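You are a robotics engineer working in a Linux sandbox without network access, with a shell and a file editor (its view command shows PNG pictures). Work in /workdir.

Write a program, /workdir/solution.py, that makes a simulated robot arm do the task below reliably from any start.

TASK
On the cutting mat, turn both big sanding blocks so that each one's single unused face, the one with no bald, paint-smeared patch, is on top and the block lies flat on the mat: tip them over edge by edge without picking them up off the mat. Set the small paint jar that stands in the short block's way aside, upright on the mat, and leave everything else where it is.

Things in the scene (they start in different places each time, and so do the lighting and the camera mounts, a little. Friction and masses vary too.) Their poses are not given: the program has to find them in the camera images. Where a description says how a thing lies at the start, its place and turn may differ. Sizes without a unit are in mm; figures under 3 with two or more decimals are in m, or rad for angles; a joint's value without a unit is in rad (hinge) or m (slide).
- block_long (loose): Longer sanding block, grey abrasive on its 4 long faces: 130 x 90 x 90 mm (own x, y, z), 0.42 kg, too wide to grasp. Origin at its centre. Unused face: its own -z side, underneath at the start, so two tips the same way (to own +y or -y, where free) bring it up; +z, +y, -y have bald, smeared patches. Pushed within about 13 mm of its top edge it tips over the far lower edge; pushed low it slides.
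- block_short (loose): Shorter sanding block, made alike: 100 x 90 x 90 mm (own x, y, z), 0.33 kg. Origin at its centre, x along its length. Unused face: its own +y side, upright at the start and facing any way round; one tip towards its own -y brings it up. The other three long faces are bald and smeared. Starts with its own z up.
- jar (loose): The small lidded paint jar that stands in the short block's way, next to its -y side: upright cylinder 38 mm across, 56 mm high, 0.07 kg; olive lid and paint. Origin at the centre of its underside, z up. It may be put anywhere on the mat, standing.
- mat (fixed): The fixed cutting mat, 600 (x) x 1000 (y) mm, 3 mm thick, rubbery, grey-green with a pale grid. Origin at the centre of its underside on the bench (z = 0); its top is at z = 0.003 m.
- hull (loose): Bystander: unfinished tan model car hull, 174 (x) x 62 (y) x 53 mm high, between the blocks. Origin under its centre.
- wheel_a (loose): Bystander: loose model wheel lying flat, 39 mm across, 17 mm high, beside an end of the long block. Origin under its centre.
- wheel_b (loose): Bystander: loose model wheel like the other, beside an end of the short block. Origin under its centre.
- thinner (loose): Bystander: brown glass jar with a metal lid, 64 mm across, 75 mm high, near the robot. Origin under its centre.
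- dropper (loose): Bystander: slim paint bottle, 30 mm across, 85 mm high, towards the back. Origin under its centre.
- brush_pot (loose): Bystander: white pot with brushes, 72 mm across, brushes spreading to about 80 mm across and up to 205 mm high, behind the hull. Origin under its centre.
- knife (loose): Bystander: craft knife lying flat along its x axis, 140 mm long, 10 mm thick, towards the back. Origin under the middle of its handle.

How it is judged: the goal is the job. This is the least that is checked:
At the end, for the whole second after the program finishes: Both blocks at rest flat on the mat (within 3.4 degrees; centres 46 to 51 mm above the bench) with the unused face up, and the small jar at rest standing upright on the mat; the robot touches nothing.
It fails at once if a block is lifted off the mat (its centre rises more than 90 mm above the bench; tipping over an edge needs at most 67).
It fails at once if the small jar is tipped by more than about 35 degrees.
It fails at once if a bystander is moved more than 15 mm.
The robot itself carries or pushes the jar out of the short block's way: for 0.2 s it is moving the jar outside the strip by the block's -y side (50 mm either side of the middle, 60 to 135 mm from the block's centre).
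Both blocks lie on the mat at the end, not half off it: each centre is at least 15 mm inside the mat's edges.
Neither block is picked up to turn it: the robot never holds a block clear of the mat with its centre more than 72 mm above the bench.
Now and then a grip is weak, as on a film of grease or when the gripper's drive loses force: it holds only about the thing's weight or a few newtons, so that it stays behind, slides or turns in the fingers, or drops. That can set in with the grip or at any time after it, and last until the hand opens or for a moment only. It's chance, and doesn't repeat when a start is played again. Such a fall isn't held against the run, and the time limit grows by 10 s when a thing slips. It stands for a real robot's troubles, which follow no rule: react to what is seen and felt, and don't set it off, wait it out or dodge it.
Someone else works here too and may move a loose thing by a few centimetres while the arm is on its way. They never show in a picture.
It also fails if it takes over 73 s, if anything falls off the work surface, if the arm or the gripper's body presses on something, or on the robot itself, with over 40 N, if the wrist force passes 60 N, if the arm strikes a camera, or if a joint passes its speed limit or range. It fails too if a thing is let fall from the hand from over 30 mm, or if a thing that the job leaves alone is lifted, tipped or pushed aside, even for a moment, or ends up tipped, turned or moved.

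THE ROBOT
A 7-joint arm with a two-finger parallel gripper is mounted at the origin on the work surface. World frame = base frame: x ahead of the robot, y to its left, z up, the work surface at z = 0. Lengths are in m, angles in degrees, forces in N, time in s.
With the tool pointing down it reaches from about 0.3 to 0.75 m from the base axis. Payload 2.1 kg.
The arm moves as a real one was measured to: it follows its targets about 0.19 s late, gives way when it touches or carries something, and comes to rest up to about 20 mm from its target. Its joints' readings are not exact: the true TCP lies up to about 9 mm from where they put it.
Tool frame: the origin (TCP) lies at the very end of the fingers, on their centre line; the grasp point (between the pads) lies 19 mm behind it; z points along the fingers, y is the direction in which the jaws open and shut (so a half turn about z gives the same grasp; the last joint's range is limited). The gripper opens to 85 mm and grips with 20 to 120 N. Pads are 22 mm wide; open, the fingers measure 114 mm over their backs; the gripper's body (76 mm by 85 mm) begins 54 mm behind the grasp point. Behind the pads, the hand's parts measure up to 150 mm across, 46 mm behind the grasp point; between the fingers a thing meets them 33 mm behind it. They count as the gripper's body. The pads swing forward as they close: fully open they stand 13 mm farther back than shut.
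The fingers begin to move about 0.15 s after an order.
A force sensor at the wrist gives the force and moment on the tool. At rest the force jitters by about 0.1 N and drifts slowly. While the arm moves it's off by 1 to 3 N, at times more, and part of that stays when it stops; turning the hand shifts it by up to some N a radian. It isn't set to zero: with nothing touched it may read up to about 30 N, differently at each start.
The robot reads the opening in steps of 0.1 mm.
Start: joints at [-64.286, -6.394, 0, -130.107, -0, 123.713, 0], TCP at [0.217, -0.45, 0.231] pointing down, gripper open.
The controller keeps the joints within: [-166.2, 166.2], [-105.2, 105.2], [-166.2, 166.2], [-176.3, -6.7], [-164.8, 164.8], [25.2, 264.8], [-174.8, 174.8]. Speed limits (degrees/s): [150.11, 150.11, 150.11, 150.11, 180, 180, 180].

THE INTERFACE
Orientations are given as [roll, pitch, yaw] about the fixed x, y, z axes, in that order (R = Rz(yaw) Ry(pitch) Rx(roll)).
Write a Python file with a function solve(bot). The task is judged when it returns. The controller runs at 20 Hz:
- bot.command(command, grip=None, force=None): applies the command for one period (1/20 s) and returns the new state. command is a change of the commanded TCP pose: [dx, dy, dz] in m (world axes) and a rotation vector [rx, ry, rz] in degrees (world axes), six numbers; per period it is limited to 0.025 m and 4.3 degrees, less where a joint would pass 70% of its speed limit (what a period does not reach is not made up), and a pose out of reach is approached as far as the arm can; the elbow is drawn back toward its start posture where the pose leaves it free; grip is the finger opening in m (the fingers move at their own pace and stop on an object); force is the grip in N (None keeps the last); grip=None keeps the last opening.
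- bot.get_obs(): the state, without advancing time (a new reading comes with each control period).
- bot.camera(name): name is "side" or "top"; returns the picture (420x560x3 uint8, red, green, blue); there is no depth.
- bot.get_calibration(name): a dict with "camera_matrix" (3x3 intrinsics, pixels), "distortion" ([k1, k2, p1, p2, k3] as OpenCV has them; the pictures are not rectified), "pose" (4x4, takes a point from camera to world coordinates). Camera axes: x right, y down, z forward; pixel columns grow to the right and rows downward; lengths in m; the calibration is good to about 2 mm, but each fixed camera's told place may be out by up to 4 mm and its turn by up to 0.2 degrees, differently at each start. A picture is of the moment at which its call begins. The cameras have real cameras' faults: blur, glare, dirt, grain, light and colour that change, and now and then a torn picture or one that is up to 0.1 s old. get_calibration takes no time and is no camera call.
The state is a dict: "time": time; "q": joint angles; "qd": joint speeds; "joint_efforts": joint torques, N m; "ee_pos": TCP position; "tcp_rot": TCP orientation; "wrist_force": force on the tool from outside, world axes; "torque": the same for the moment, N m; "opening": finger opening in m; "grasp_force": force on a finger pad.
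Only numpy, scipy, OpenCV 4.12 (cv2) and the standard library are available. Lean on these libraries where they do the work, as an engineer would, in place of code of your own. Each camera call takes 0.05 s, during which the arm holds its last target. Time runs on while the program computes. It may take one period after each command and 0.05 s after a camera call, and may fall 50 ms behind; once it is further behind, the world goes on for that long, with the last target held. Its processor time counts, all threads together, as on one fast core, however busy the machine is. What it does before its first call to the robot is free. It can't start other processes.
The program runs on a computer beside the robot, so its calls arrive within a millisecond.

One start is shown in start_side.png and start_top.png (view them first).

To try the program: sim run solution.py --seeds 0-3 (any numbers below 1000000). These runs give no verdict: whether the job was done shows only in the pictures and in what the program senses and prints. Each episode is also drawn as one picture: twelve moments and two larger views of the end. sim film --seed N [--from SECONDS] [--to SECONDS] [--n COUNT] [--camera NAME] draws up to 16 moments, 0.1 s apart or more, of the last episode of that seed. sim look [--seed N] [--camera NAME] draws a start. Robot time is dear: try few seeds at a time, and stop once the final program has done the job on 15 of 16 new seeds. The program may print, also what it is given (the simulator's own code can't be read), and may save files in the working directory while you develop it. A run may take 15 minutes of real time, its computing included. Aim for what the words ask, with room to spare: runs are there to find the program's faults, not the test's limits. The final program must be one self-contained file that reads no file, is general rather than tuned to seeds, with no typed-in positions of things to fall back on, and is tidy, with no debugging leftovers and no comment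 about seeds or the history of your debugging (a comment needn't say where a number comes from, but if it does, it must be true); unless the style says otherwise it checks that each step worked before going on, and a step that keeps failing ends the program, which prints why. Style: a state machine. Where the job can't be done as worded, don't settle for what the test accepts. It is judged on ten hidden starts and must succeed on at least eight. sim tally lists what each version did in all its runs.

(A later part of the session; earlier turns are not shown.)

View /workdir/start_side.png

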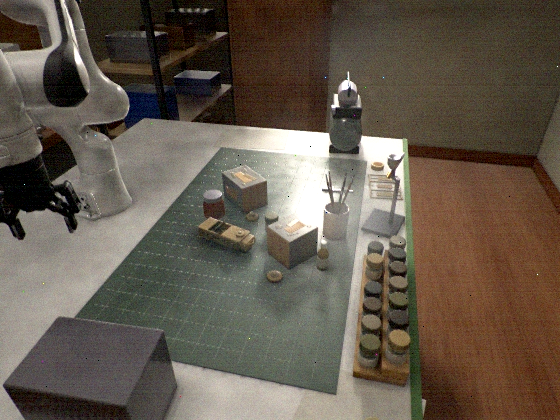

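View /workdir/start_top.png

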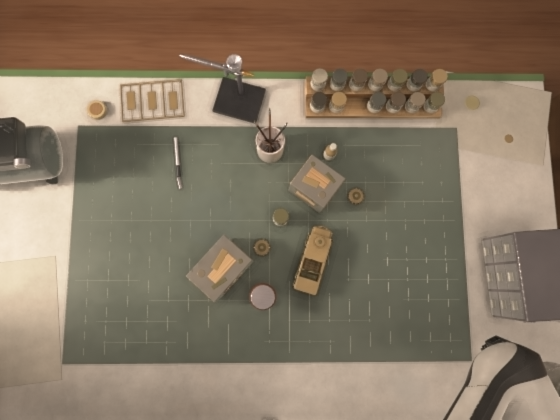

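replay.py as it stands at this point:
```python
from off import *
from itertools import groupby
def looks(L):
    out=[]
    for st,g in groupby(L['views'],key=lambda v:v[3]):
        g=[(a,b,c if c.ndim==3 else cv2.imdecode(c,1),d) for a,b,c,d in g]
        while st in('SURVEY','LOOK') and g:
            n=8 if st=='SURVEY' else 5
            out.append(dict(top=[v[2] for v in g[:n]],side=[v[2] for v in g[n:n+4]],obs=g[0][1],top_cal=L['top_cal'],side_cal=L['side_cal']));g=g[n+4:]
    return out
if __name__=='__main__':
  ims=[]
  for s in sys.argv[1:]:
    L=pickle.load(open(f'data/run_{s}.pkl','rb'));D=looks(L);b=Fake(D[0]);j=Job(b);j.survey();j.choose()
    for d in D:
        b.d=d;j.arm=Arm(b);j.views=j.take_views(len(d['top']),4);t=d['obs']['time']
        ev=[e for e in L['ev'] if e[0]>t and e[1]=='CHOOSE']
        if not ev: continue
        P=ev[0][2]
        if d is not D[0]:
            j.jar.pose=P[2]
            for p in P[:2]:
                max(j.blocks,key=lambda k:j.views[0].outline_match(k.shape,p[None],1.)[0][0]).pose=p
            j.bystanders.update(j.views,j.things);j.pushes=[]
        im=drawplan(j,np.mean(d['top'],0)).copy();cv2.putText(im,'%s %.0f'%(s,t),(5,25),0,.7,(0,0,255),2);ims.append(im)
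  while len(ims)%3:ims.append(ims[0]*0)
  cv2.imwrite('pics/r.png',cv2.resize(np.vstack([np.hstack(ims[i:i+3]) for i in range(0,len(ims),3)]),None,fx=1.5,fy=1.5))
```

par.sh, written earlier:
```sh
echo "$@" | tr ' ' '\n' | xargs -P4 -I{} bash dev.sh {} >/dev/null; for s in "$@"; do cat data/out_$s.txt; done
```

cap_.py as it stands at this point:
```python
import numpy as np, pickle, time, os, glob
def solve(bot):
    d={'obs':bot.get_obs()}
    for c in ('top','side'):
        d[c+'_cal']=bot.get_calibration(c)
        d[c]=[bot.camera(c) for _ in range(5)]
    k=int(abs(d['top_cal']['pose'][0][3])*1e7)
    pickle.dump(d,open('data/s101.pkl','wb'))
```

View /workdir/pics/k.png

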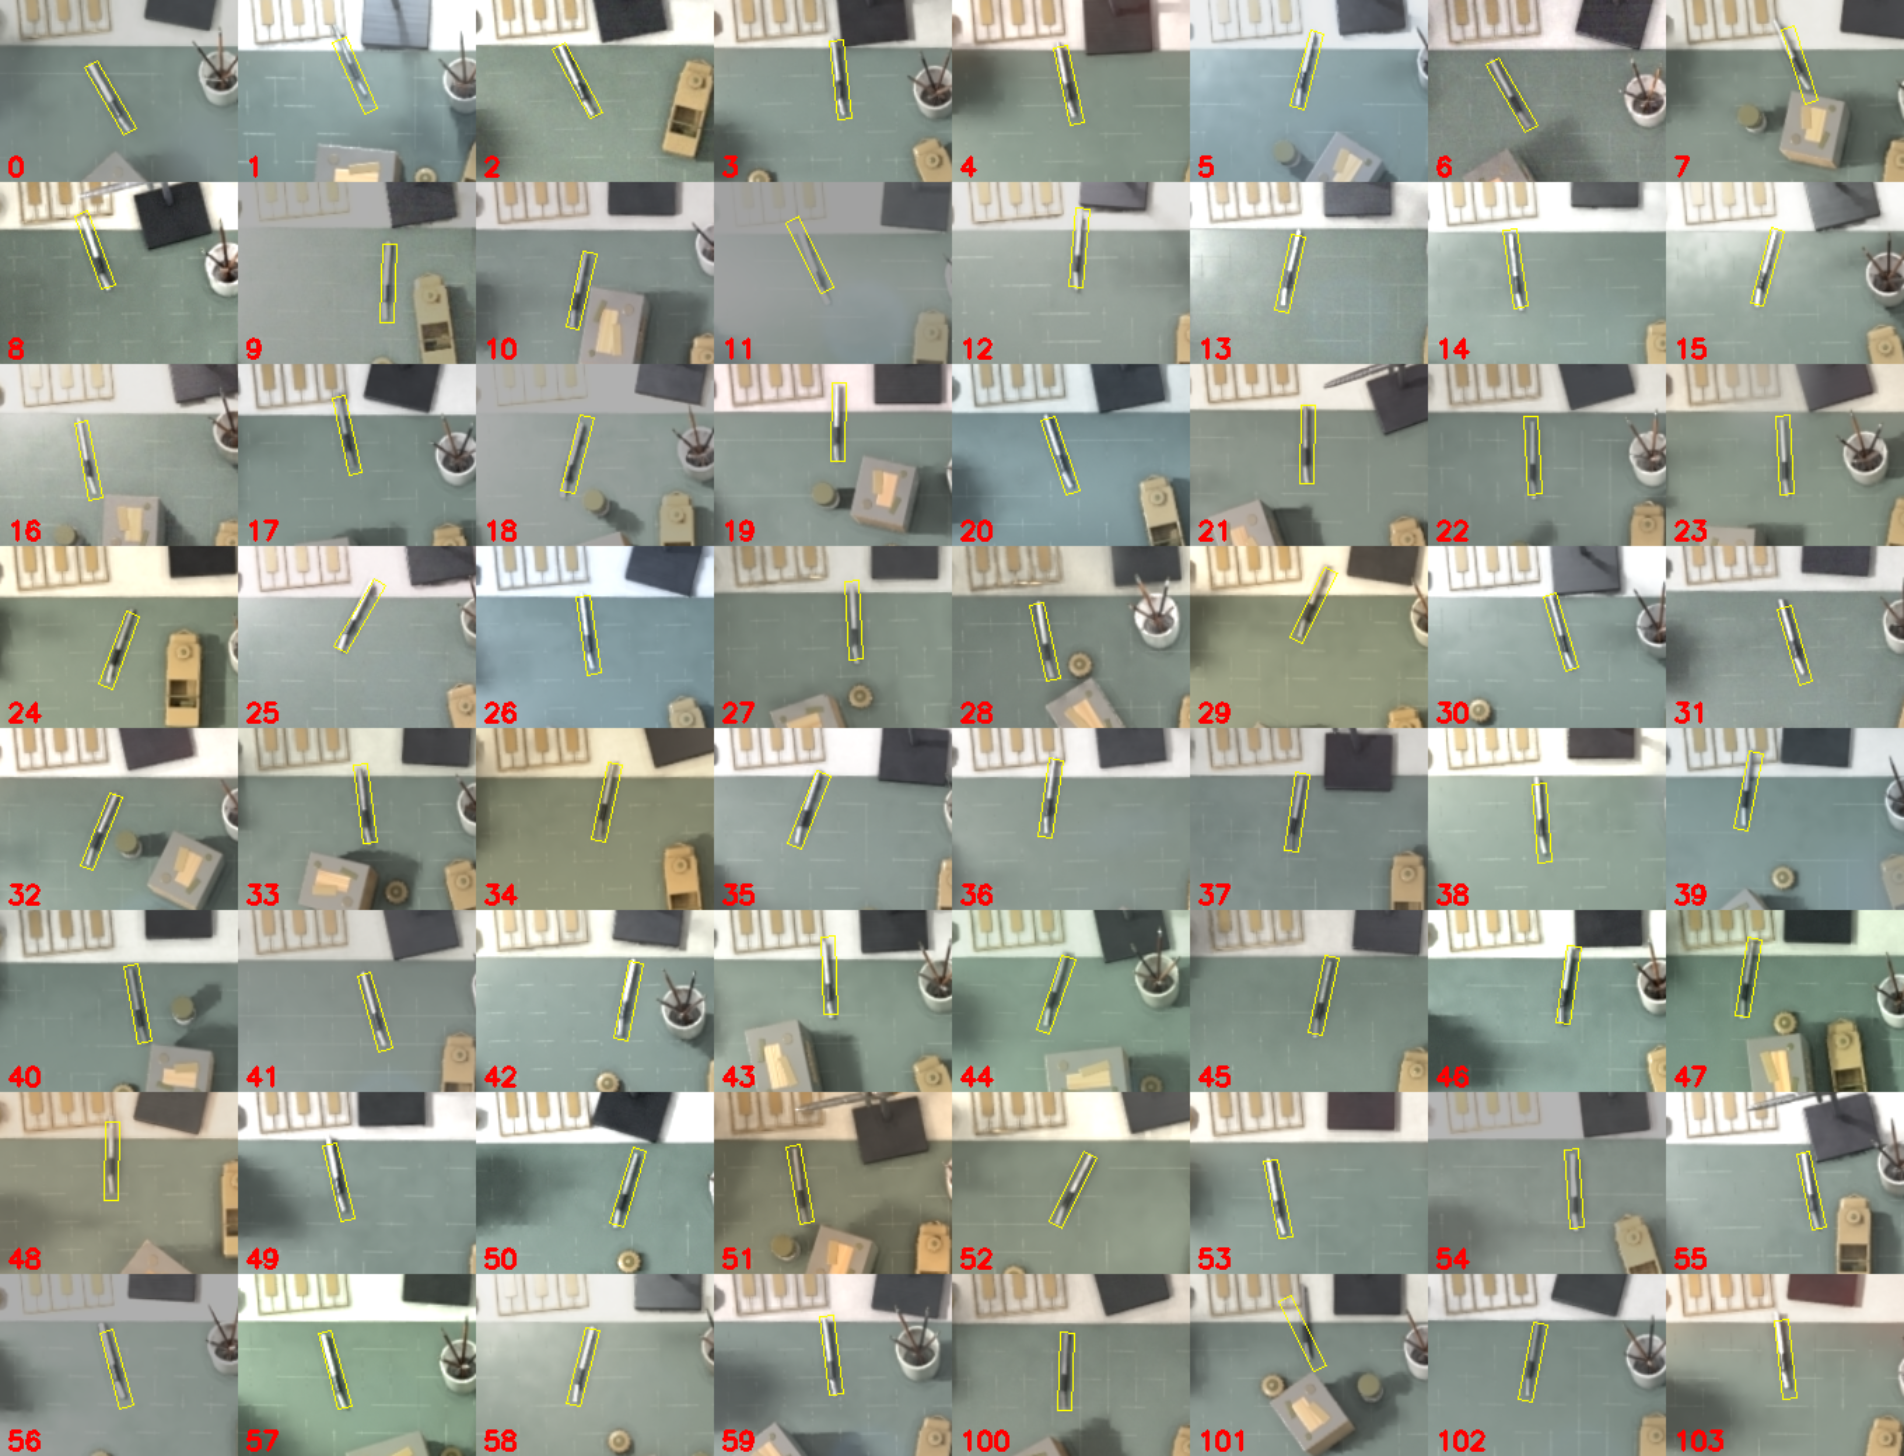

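```bash
cd /workdir && cat > /tmp/g.py <<'E'
import sys;sys.path.insert(0,'/workdir')
from replay import *
L=pickle.load(open('data/run_101.pkl','rb'));D=looks(L);b=Fake(D[0]);j=Job(b);j.survey()
b.d=D[1];j.arm=Arm(b);top=j.take_views(5,4)[0];k=j.blocks[1]
print(k.pose,fit_block(top,k.shape,k.pose,.06,.36),fit_block(top,k.shape,k.pose,0,.01))
im=np.mean(D[1]['top'],0)[...,::-1].astype('uint8').copy();im=cv2.resize(im,None,fx=3,fy=3)
for p,c in((k.pose,(0,255,0)),(fit_block(top,k.shape,k.pose,.06,.36)[0],(0,0,255))):
    cv2.polylines(im,[np.rint(top.camera.project(k.shape.vertices(p)[:4])*3+1).astype('int32')],True,c)
cv2.imwrite('pics/b.png',im[300:1000,600:1400])
E
python3 /tmp/g.py; bash par.sh 40 101 202 203
```

View /workdir/pics/b.png

```text
seed 40: ran (64.23 s, 1.62 s of it while the program computed)
  peaks (forces smoothed over 0.04 s; joint_speed as a share of its limit): {'wrist_N': 10.74, 'joint_speed': 0.45}
  printed:
             plan_pushes sT:0.0 lS28:2.1 lT:0.5 lT:0.1
             change_near jar 0.08
             feel down z=20.1 open 37.4
             moved jar ahead 3 side -3 turn 0.0 [0.665 0.265 0.   ]
             plan_pushes sT:0.0 lS19:1.4 lS28:1.6 lT:0.9 lT:0.1
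             feel down z=91.9 open 48.0
             change_near short block 0.06
             feel ahead err=8.4 open 48.0
     25.7 s  the short block went over
             moved short block ahead 90 side -3 turn -0.7 [0.669 0.085 4.582]
             plan_pushes lS19:1.4 lS28:1.4 lT:0.9 lT:0.1
             change_near long block 0.07
             feel ahead err=2.7 open 45.0
     34.9 s  the long block slid 16 mm
             moved long block ahead 1 side 16 turn 1.4 [ 0.508 -0.122  4.367]
             plan_pushes lS28:1.7 lT:0.7 lT:0.1
             change_near long block 0.07
             feel ahead err=-9.5 open 45.0
     44.0 s  the long block slid 25 mm
             moved long block ahead -25 side 2 turn -0.7 [ 0.485 -0.116  4.355]
             plan_pushes lT:0.8 lT:0.3
             feel down z=85.6 open 72.0
             change_near long block 0.05
             feel ahead err=7.8 open 72.0
     54.4 s  the long block went over
             moved long block ahead 95 side -1 turn -0.7 [ 0.574 -0.149  4.343]
             plan_pushes lT:0.3
             change_near long block 0.07
             feel ahead err=6.9 open 72.0
     62.8 s  the long block went over
             moved long block ahead 89 side 0 turn 0.0 [ 0.657 -0.182  4.343]
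             plan_pushes 
             wear long block 0.01
             wear short block 0.01
     62.9 s  both unused faces are up and the jar stands aside
    survey@0.0 reach_j@1.1 grasp_j@7.2 carry_j@8.4 set_dow@10.9 back_of@12.1 look@13.4 feel_to@15.1 get_beh@18.0 tip@20.0 back_of@23.3 look@23.6 get_beh@25.9 slide@30.7 back_of@32.4 look@33.5 get_beh@35.0 slide@40.0 back_of@41.4 look@42.4 feel_to@44.2 get_beh@47.4 tip@49.3 back_of@52.5 look@52.8 get_beh@54.5 tip@57.4 back_of@60.7 look@61.0 final_c@62.9
seed 40 drawn, picture: /workdir/pics/film_86_40.png
1 run
seed 101: stopped at 73.00 s: out of time (73.0 s, 2.28 s of it while the program computed)
  peaks (forces smoothed over 0.04 s; joint_speed as a share of its limit): {'wrist_N': 8.8, 'joint_speed': 0.6}
  printed:
             plan_pushes sT:0.1 lS19:2.3 lS124:2.6 lT:0.7 lS95:1.3 lT:0.7
             change_near jar 0.11
             feel down z=19.2 open 37.4
             moved long block ahead -5 side -1 turn -4.2 [ 0.54  -0.129  1.099]
             moved jar ahead -3 side 3 turn 0.0 [0.581 0.042 0.   ]
             plan_pushes sT:0.0 lS19:3.5 lS124:2.5 lT:0.9 lS48:1.1 lT:0.8
             feel down z=91.9 open 48.0
             change_near short block 0.10
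             feel ahead err=6.7 open 48.0
     24.8 s  the short block went over
             moved short block ahead 99 side -2 turn -2.0 [0.68  0.112 3.719]
             moved long block ahead 5 side 1 turn 3.3 [ 0.536 -0.126  1.157]
             plan_pushes lS19:2.0 lS124:2.3 lT:0.8 lS95:1.3 lT:0.8
             change_near long block 0.09
             feel ahead err=7.6 open 45.0
     34.0 s  the long block slid 17 mm
             moved long block ahead -8 side -17 turn 0.0 [ 0.536 -0.145  1.157]
             plan_pushes lS114:1.6 lT:0.7 lS95:1.3 lT:0.7
             change_near long block 0.04
             feel ahead err=2.6 open 45.0
     44.7 s  the long block slid 112 mm
             moved long block ahead -112 side 2 turn -0.7 [ 0.639 -0.189  1.145]
             plan_pushes lT:0.6 lS48:1.1 lT:0.6
             feel down z=86.7 open 72.0
             change_near long block 0.03
             feel ahead err=-2.2 open 72.0
     55.0 s  the long block did not go over
             moved long block ahead 20 side 1 turn 1.3 [ 0.621 -0.18   1.168]
             plan_pushes lT:0.9 lS76:1.4 lT:0.7
             plan_pushes lT:0.9 lS76:3.4 lT:0.7
             feel down z=87.2 open 72.0
             change_near long block 0.08
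             feel ahead err=-0.2 open 72.0
     66.1 s  the long block went over
             moved long block ahead 105 side -1 turn 0.0 [ 0.525 -0.14   1.168]
             plan_pushes lS85:1.8 lT:0.7
             plan_pushes lS85:3.8 lT:0.7
             change_near long block 0.05
             feel ahead err=3.1 open 45.0
    survey@0.0 reach_j@1.4 grasp_j@7.4 carry_j@8.6 set_dow@10.5 back_of@11.3 look@12.6 feel_to@14.5 get_beh@17.2 tip@19.2 back_of@22.4 look@22.7 get_beh@24.9 slide@29.4 back_of@31.4 look@32.4 get_beh@34.2 slide@39.1 back_of@41.9 look@43.0 feel_to@45.0 get_beh@48.2 tip@50.1 back_of@53.0 look@53.4 feel_to@55.3 get_beh@58.5 tip@61.1 back_of@64.1 look@64.5 get_beh@66.2 slide@70.5
seed 101 drawn, picture: /workdir/pics/film_88_101.png
1 run
seed 202: ran (40.64 s, 1.29 s of it while the program computed)
  peaks (forces smoothed over 0.04 s; joint_speed as a share of its limit): {'wrist_N': 13.98, 'joint_speed': 0.38}
  printed:
             plan_pushes sT:0.0 lT:0.0 lT:0.0
             change_near jar 0.16
             feel down z=18.6 open 37.4
             plan_pushes sT:0.0 lT:0.0 lT:0.0
             feel down z=91.6 open 48.0
             change_near short block 0.12
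             feel ahead err=-4.9 open 48.0
     21.7 s  the short block went over
             moved short block ahead 99 side -1 turn -0.7 [ 0.543 -0.102  0.046]
             plan_pushes lT:0.0 lT:0.0
             feel down z=85.5 open 72.0
             change_near long block 0.07
             feel ahead err=-5.2 open 72.0
     31.6 s  the long block went over
             moved long block ahead 96 side 2 turn 0.6 [0.425 0.219 0.983]
             plan_pushes lT:0.0
             change_near long block 0.07
             feel ahead err=-4.5 open 72.0
     39.2 s  the long block went over
             moved long block ahead 97 side 0 turn -0.7 [0.345 0.274 0.971]
             plan_pushes 
             wear long block 0.05
             wear short block 0.04
     39.3 s  both unused faces are up and the jar stands aside
    survey@0.0 reach_j@1.2 grasp_j@5.3 carry_j@6.5 set_dow@8.4 back_of@9.1 look@10.4 feel_to@12.0 get_beh@14.8 tip@16.8 back_of@19.6 look@19.9 feel_to@21.8 get_beh@25.0 tip@27.0 back_of@29.8 look@30.1 get_beh@31.8 tip@34.6 back_of@37.4 look@37.7 final_c@39.3
seed 202 drawn, picture: /workdir/pics/film_87_202.png
1 run
seed 203: ran (41.43 s, 1.27 s of it while the program computed)
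  peaks (forces smoothed over 0.04 s; joint_speed as a share of its limit): {'wrist_N': 8.47, 'joint_speed': 0.43}
  printed:
             plan_pushes sT:0.0 lT:0.0 lT:0.0
             change_near jar 0.10
             feel down z=20.0 open 37.4
             moved jar ahead 11 side 1 turn 0.0 [ 0.396 -0.361  0.   ]
             plan_pushes sT:0.0 lT:0.0 lT:0.0
             feel down z=91.3 open 48.0
             change_near short block 0.09
             feel ahead err=4.0 open 48.0
     21.4 s  the short block went over
             moved short block ahead 89 side -1 turn -0.7 [ 0.418 -0.237  1.883]
             moved jar ahead -4 side 0 turn 0.0 [ 0.396 -0.366  0.   ]
             plan_pushes lT:0.0 lT:0.0
             feel down z=85.6 open 72.0
             change_near long block 0.09
             feel ahead err=1.1 open 72.0
     31.7 s  the long block went over
             moved long block ahead 91 side -1 turn -0.7 [ 0.596  0.327 -1.259]
             plan_pushes lT:0.0
             change_near long block 0.03
             feel ahead err=2.5 open 72.0
     40.0 s  the long block went over
             moved long block ahead 91 side -2 turn -1.3 [ 0.683  0.355 -1.282]
             moved jar ahead 5 side 0 turn 0.0 [ 0.396 -0.36   0.   ]
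             plan_pushes 
             wear long block 0.00
             wear short block 0.00
     40.1 s  both unused faces are up and the jar stands aside
    survey@0.0 reach_j@1.1 grasp_j@4.8 carry_j@6.0 set_dow@7.8 back_of@8.5 look@9.8 feel_to@11.2 get_beh@14.3 tip@16.3 back_of@19.5 look@19.8 feel_to@21.5 get_beh@24.9 tip@26.8 back_of@29.8 look@30.2 get_beh@31.9 tip@34.6 back_of@37.6 look@38.0 final_c@40.1
seed 203 drawn, picture: /workdir/pics/film_85_203.png
1 run
Traceback (most recent call last):
  File "/tmp/g.py", line 3, in <module>
    L=pickle.load(open('data/run_101.pkl','rb'));D=looks(L);b=Fake(D[0]);j=Job(b);j.survey()
                                                   ~~~~~^^^
  File "/workdir/replay.py", line 9, in looks
    out.append(dict(top=[v[2] for v in g[:n]],side=[v[2] for v in g[n:n+4]],obs=g[0][1],top_cal=L['top_cal'],side_cal=L['side_cal']));g=g[n+4:]
                                                                                                ~^^^^^^^^^^^
KeyError: 'top_cal'
```

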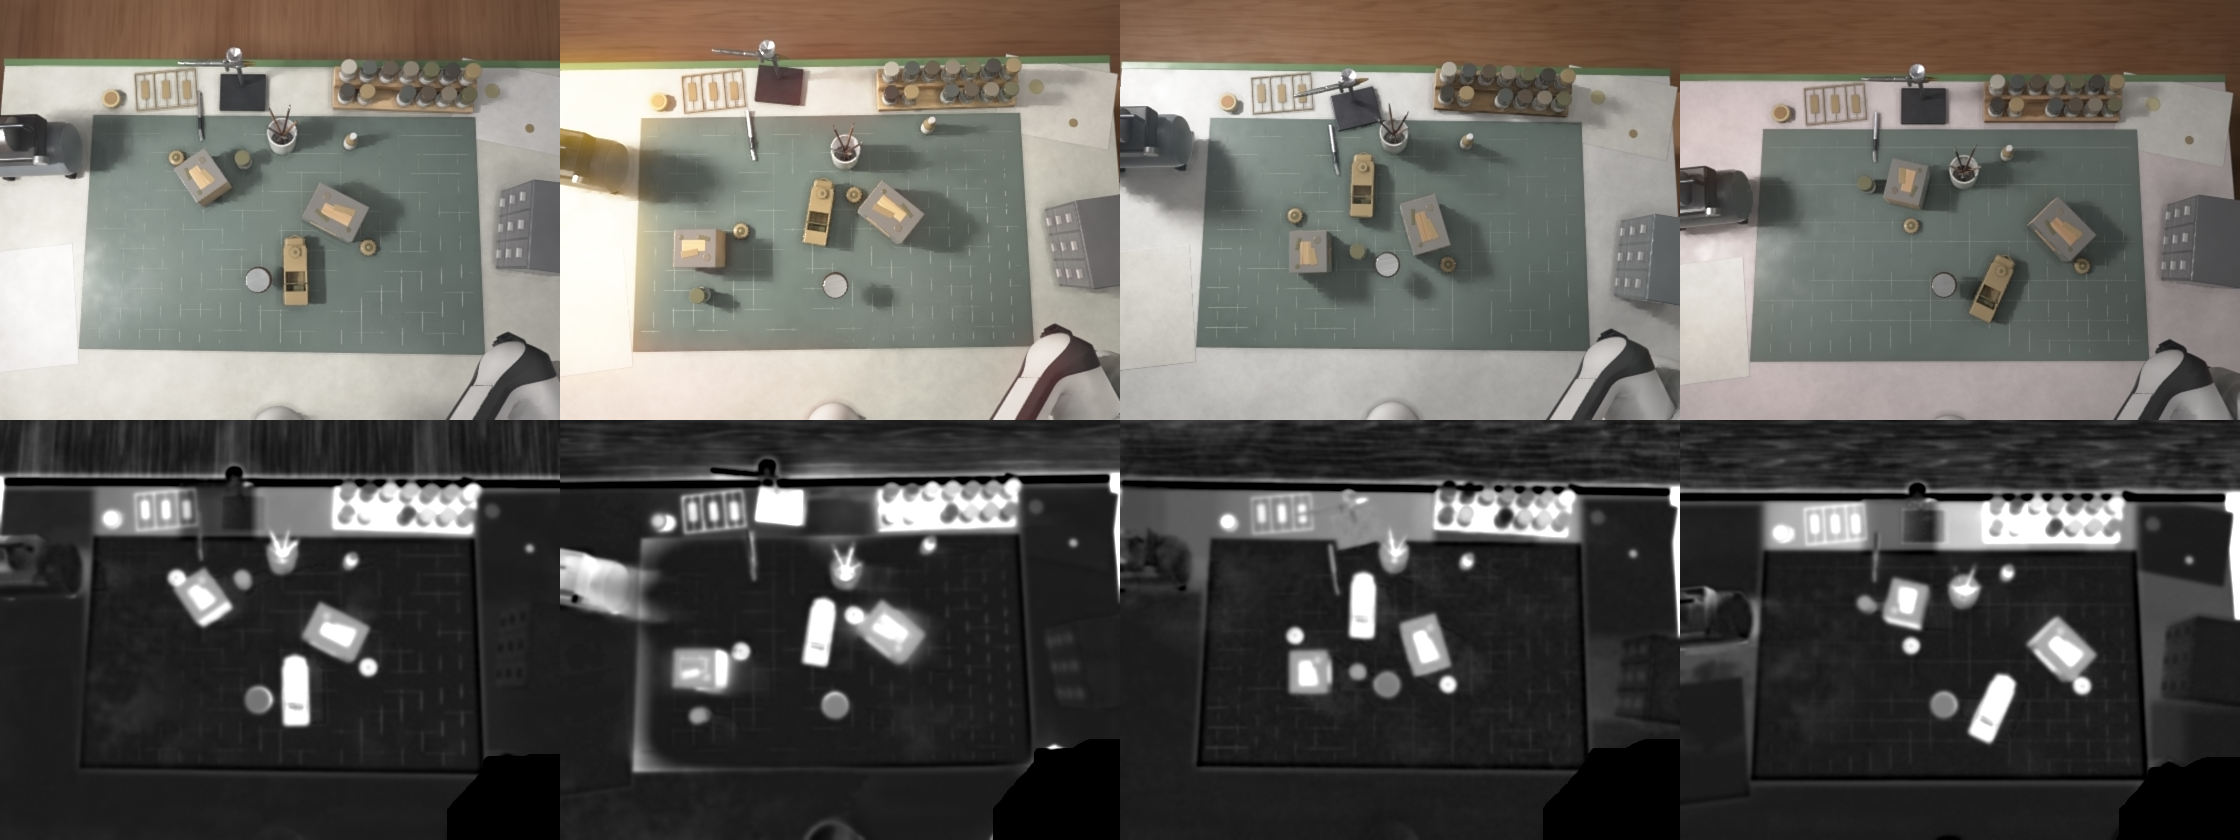

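```bash
cd /workdir && sed -i "s/^    class B:/    for n in('top','side'):_LOG[n+'_cal']=bot.get_calibration(n)\n    class B:/" devtail.py && python3 - <<'E'
import pickle
L=pickle.load(open('data/run_101.pkl','rb'));d=pickle.load(open('data/s101.pkl','rb'))
for n in('top_cal','side_cal'):L[n]=d[n]
pickle.dump(L,open('data/run_101.pkl','wb'))
E
python3 /tmp/g.py; cat tr.py; python3 tr.py 101 50 53.2 2; python3 tr.py 101 61 64.2 2; sim film --seed 101 --from 50.9 --to 53.1 --n 12 --camera side
```

View /workdir/pics/b.png

```text
[ 0.54   -0.1282  1.104 ] (array([ 0.54  , -0.1282,  1.104 ]), 0.47345417737960815) (array([ 0.54  , -0.1282,  1.104 ]), 0.47345417737960815)
import pickle,numpy as np,sys
L=pickle.load(open(f'data/run_{sys.argv[1]}.pkl','rb'))
np.set_printoptions(precision=1,suppress=True,linewidth=200,floatmode='fixed')
a,b=float(sys.argv[2]),float(sys.argv[3]);k=int(sys.argv[4])
S=[o for o in L['steps'] if a<=o['time']<=b];f0=S[0]['wrist_force']
y=np.radians(S[0]['tcp_rot'][2]);R=np.eye(3);p0=np.zeros(3)
if len(sys.argv)>5: R=np.array([[np.cos(y),np.sin(y),0],[-np.sin(y),np.cos(y),0],[0,0,1]]);p0=S[0]['goal']*[1,1,0]
for o in S[::k]: print('%.2f'%o['time'],o['st'][:6],R@(o['goal']-p0)*1000,R@(o['ee_pos']-p0)*1000,R@(o['sent']-o['goal'])*1000,'F',R@(o['wrist_force']-f0),np.array([o['tcp_rot'][0]%360-180,*o['tcp_rot'][1:]]))
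50.02 GET_BE [ 709.2 -220.4   79.7] [ 707.9 -220.9   81.6] [ 1.6 -0.5 -2.7] F [0.0 0.0 0.0] [ -0.0  -0.4 -23.6]
50.12 GET_BE [ 709.2 -220.4   79.7] [ 708.5 -221.2   80.9] [ 0.9 -0.2 -0.7] F [-1.3 -0.1  4.0] [  0.0  -0.5 -23.6]
50.22 TIP [ 708.0 -219.9   79.7] [ 708.6 -221.1   81.0] [-7.7  3.0  2.5] F [-0.5 -0.1  2.2] [  0.0  -0.5 -23.6]
50.32 TIP [ 705.8 -218.9   79.7] [ 708.2 -221.0   80.9] [-7.9  3.3  2.4] F [-0.5 -0.3  2.7] [  0.0  -0.6 -23.6]
50.42 TIP [ 703.5 -217.9   79.7] [ 706.9 -220.4   80.9] [-9.0  4.2  2.2] F [-0.1 -0.6  2.5] [  0.0  -0.7 -23.6]
50.52 TIP [ 701.2 -216.8   79.7] [ 705.1 -219.5   81.1] [-9.3  4.6  1.7] F [-0.2 -0.2  3.1] [ -0.0  -0.8 -23.7]
50.62 TIP [ 698.9 -215.8   79.7] [ 702.9 -217.9   81.5] [-9.3  4.2  1.1] F [-0.2 -0.3  2.9] [ -0.1  -0.8 -23.7]
50.72 TIP [ 696.6 -214.8   79.7] [ 700.4 -216.2   81.7] [-9.2  3.6  0.8] F [-0.2 -0.5  3.6] [ -0.1  -0.8 -23.8]
50.82 TIP [ 694.4 -213.7   79.7] [ 698.0 -214.9   81.9] [-9.2  3.7  0.3] F [-0.4 -0.7  3.6] [ -0.2  -0.7 -23.8]
50.92 TIP [ 692.1 -212.7   79.7] [ 695.6 -214.1   81.9] [-9.4  4.2 -0.0] F [-0.2 -0.2  3.9] [ -0.2  -0.7 -23.8]
51.02 TIP [ 689.8 -211.7   79.7] [ 693.2 -213.4   81.9] [-9.4  4.7 -0.3] F [-0.4 -0.2  4.2] [ -0.2  -0.7 -23.9]
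51.12 TIP [ 687.5 -210.6   79.7] [ 692.0 -212.6   82.0] [-10.0   4.9  -0.6] F [ 1.2 -0.9  3.0] [ -0.2  -0.8 -23.9]
51.22 TIP [ 685.6 -209.7   79.9] [ 691.6 -212.4   81.9] [-13.9   6.5   0.2] F [ 2.1 -1.1  3.5] [ -0.1  -1.1 -23.9]
51.32 TIP [ 681.5 -207.8   82.3] [ 690.1 -211.8   81.9] [-18.6   8.5   3.7] F [ 2.8 -1.5  3.6] [ -0.1  -1.3 -23.9]
51.42 TIP [ 676.5 -205.5   86.7] [ 685.4 -209.6   82.1] [-18.5   8.4   3.6] F [ 1.8 -0.8  0.6] [ -0.1  -1.3 -23.9]
51.52 TIP [ 671.2 -203.1   91.2] [ 677.4 -206.1   82.6] [-15.0   7.0   7.3] F [ 1.0 -0.8 -0.9] [ -0.2  -0.8 -23.9]
51.62 TIP [ 665.7 -200.6   95.3] [ 671.2 -203.3   85.6] [-14.2   6.7   8.7] F [ 1.0 -0.8 -0.8] [ -0.2  -0.5 -24.0]
51.72 TIP [ 660.0 -198.0   99.1] [ 667.2 -201.5   91.2] [-17.5   8.2   6.1] F [ 0.4 -0.5  0.1] [ -0.2  -0.5 -24.0]
51.82 TIP [ 654.1 -195.3  102.4] [ 660.7 -198.8   96.3] [-17.5   8.4   4.6] F [-0.6 -0.2  0.4] [ -0.3  -0.3 -24.0]
51.92 TIP [ 648.0 -192.6  105.4] [ 651.9 -195.0   99.7] [-13.3   7.0   5.5] F [-0.8 -0.1  0.2] [ -0.3   0.1 -24.1]
52.02 TIP [ 641.7 -189.7  107.9] [ 645.1 -191.9  103.0] [-12.7   6.6   5.6] F [-0.4  1.1  0.3] [ -0.4   0.3 -24.1]
52.12 TIP [ 635.3 -186.8  109.9] [ 640.2 -189.6  106.3] [-14.7   7.4   4.7] F [-0.1  0.4  0.2] [ -0.4   0.3 -24.1]
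52.22 TIP [ 628.8 -183.9  111.6] [ 634.8 -187.3  108.3] [-15.8   8.2   4.6] F [-0.5 -0.2  0.2] [ -0.4   0.2 -24.1]
52.32 TIP [ 622.2 -180.9  112.8] [ 627.9 -184.4  109.3] [-14.5   8.1   5.8] F [-1.1  0.2  0.1] [ -0.4   0.2 -24.1]
52.42 TIP [ 615.6 -177.9  113.5] [ 620.7 -181.1  110.4] [-13.1   7.6   6.0] F [-0.4  0.1  0.2] [ -0.4   0.2 -24.1]
52.52 TIP [ 608.9 -174.9  113.8] [ 614.4 -178.0  112.3] [-13.4   7.5   4.6] F [ 0.3  0.1 -0.2] [ -0.4   0.2 -24.2]
52.62 TIP [ 602.5 -171.9  113.6] [ 608.3 -175.3  113.5] [-13.1   7.6   3.4] F [-1.1 -0.4 -0.1] [ -0.4   0.1 -24.2]
52.72 TIP [ 597.6 -169.7  113.2] [ 601.7 -172.5  113.1] [-7.8  6.0  4.8] F [-0.6  0.3 -0.4] [ -0.4   0.1 -24.2]
52.82 TIP [ 595.6 -168.8  113.0] [ 596.0 -170.1  112.5] [-4.2  4.8  6.2] F [-1.0  0.6 -0.3] [ -0.4   0.2 -24.2]
52.92 TIP [ 595.6 -168.8  113.0] [ 594.3 -169.1  113.5] [-4.0  4.8  5.0] F [-1.2  0.1  0.1] [ -0.3   0.3 -24.2]
53.02 TIP [ 595.6 -168.8  113.0] [ 594.5 -169.0  114.2] [-4.9  5.1  3.7] F [-0.4  0.1  0.4] [ -0.3   0.2 -24.2]
53.12 BACK_O [ 595.6 -168.8  117.4] [ 594.2 -168.8  113.9] [-4.7  5.5 12.0] F [-0.5  0.0 -0.5] [ -0.3   0.3 -24.3]
61.01 GET_BE [ 692.3 -210.3   80.2] [ 690.6 -209.5   79.0] [4.7 0.3 0.7] F [0.0 0.0 0.0] [  0.1  -0.2 -23.5]
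61.11 GET_BE [ 692.3 -210.3   80.2] [ 690.8 -209.6   79.3] [4.8 0.3 0.6] F [-0.0 -0.4  0.1] [  0.2  -0.2 -23.4]
61.21 TIP [ 691.1 -209.8   80.2] [ 691.0 -209.5   79.4] [-4.1  2.9  5.6] F [ 0.1 -0.2  0.2] [  0.2  -0.2 -23.4]
61.31 TIP [ 688.8 -208.8   80.2] [ 691.1 -209.3   79.5] [-4.2  2.6  5.7] F [ 0.3 -0.2  0.1] [  0.2  -0.2 -23.4]
61.41 TIP [ 686.5 -207.8   80.2] [ 690.7 -209.2   79.7] [-6.6  3.7  5.6] F [ 0.2 -0.1 -0.0] [  0.2  -0.3 -23.4]
61.51 TIP [ 684.2 -206.9   80.2] [ 689.0 -208.7   79.6] [-7.1  4.0  5.8] F [0.4 0.1 0.3] [  0.2  -0.3 -23.4]
61.61 TIP [ 681.9 -205.9   80.2] [ 686.1 -207.8   79.3] [-6.3  3.8  6.3] F [-0.1  0.1 -0.0] [  0.2  -0.3 -23.4]
61.71 TIP [ 679.6 -204.9   80.2] [ 683.3 -206.7   79.6] [-5.9  3.5  6.2] F [-0.1  0.1 -0.0] [  0.2  -0.2 -23.4]
61.81 TIP [ 677.3 -203.9   80.2] [ 681.0 -205.6   80.3] [-6.4  3.3  5.4] F [0.2 0.1 0.2] [  0.2  -0.2 -23.4]
61.91 TIP [ 675.0 -202.9   80.2] [ 678.9 -204.6   80.5] [-7.1  3.4  5.2] F [ 0.1 -0.1  0.3] [  0.2  -0.2 -23.4]
62.01 TIP [ 672.7 -202.0   80.2] [ 676.4 -203.5   80.1] [-7.1  3.0  5.9] F [ 0.3  0.0 -0.4] [  0.2  -0.2 -23.3]
62.11 TIP [ 670.4 -201.0   80.2] [ 674.4 -202.7   79.8] [-6.8  3.2  6.5] F [ 1.1 -0.2 -0.2] [  0.2  -0.3 -23.3]
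62.21 TIP [ 668.1 -200.0   80.2] [ 673.2 -201.8   80.1] [-9.2  3.4  5.9] F [ 1.6 -0.3 -0.3] [  0.2  -0.4 -23.2]
62.31 TIP [ 666.3 -199.0   80.5] [ 672.1 -201.3   80.6] [-11.6   4.2   6.6] F [ 2.0 -0.6 -0.1] [  0.1  -0.7 -23.1]
62.41 TIP [ 662.2 -197.1   83.0] [ 669.9 -200.5   81.1] [-15.5   5.1  10.0] F [ 2.5 -1.0 -0.1] [  0.1  -0.8 -23.0]
62.51 TIP [ 657.2 -195.0   87.4] [ 665.5 -198.9   82.3] [-15.5   4.7   9.8] F [ 2.5 -0.4 -0.6] [ -0.0  -0.8 -22.9]
62.61 TIP [ 651.9 -192.7   91.9] [ 659.8 -196.6   85.9] [-15.1   4.7  10.1] F [ 1.7 -0.2 -0.4] [ -0.2  -0.7 -22.7]
62.71 TIP [ 646.4 -190.3   96.0] [ 654.2 -194.2   91.2] [-15.8   4.7   8.3] F [ 2.3 -0.9 -0.7] [ -0.4  -0.6 -22.5]
62.81 TIP [ 640.6 -187.9   99.7] [ 648.0 -191.5   96.0] [-15.4   4.7   7.3] F [ 2.0 -0.6  0.0] [ -0.4  -0.5 -22.5]
62.91 TIP [ 634.6 -185.3  103.0] [ 642.0 -189.0  100.2] [-15.7   5.0   6.9] F [ 1.7 -0.2  0.6] [ -0.4  -0.5 -22.5]
63.01 TIP [ 628.5 -182.7  105.9] [ 636.2 -186.5  103.7] [-16.3   5.3   6.4] F [ 2.4 -0.5  0.8] [ -0.4  -0.5 -22.5]
63.11 TIP [ 622.2 -180.0  108.4] [ 630.1 -183.9  106.9] [-16.7   5.7   6.0] F [1.9 0.5 1.0] [ -0.4  -0.5 -22.5]
63.21 TIP [ 615.7 -177.3  110.5] [ 623.7 -181.1  109.8] [-16.8   5.7   5.1] F [1.8 0.3 1.3] [ -0.3  -0.5 -22.5]
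63.31 TIP [ 609.2 -174.5  112.1] [ 616.9 -178.2  112.3] [-16.5   5.7   4.2] F [ 0.9 -0.3  2.0] [ -0.3  -0.5 -22.5]
63.41 TIP [ 602.6 -171.7  113.3] [ 610.1 -175.3  114.3] [-16.4   5.9   3.4] F [ 1.6 -0.4  2.2] [ -0.3  -0.5 -22.6]
63.51 TIP [ 595.9 -168.8  114.0] [ 603.4 -172.4  115.8] [-16.5   5.9   2.5] F [1.0 0.5 2.4] [ -0.3  -0.4 -22.6]
63.61 TIP [ 589.2 -166.0  114.3] [ 595.9 -169.5  116.1] [-15.8   5.9   2.1] F [0.5 0.2 2.4] [ -0.3  -0.3 -22.6]
63.71 TIP [ 582.7 -163.2  114.1] [ 587.7 -166.6  114.7] [-13.2   5.8   3.4] F [-0.0  0.2  0.5] [ -0.3  -0.1 -22.7]
63.81 TIP [ 577.8 -161.1  113.7] [ 580.0 -163.7  112.6] [-6.9  3.8  6.1] F [-0.5  0.3  0.5] [ -0.3   0.2 -22.8]
63.91 TIP [ 575.8 -160.3  113.5] [ 575.4 -161.3  112.4] [-5.0  2.8  6.3] F [-0.5  0.4 -0.1] [ -0.3   0.4 -22.8]
64.01 TIP [ 575.8 -160.3  113.5] [ 575.2 -160.6  114.1] [-7.3  3.1  3.7] F [0.1 0.1 0.3] [ -0.3   0.3 -22.8]
64.11 TIP [ 575.8 -160.3  113.5] [ 575.1 -160.6  114.7] [-7.0  3.4  2.9] F [0.4 0.1 0.4] [ -0.3   0.2 -22.8]
picture: /workdir/pics/part_1_101.png
```

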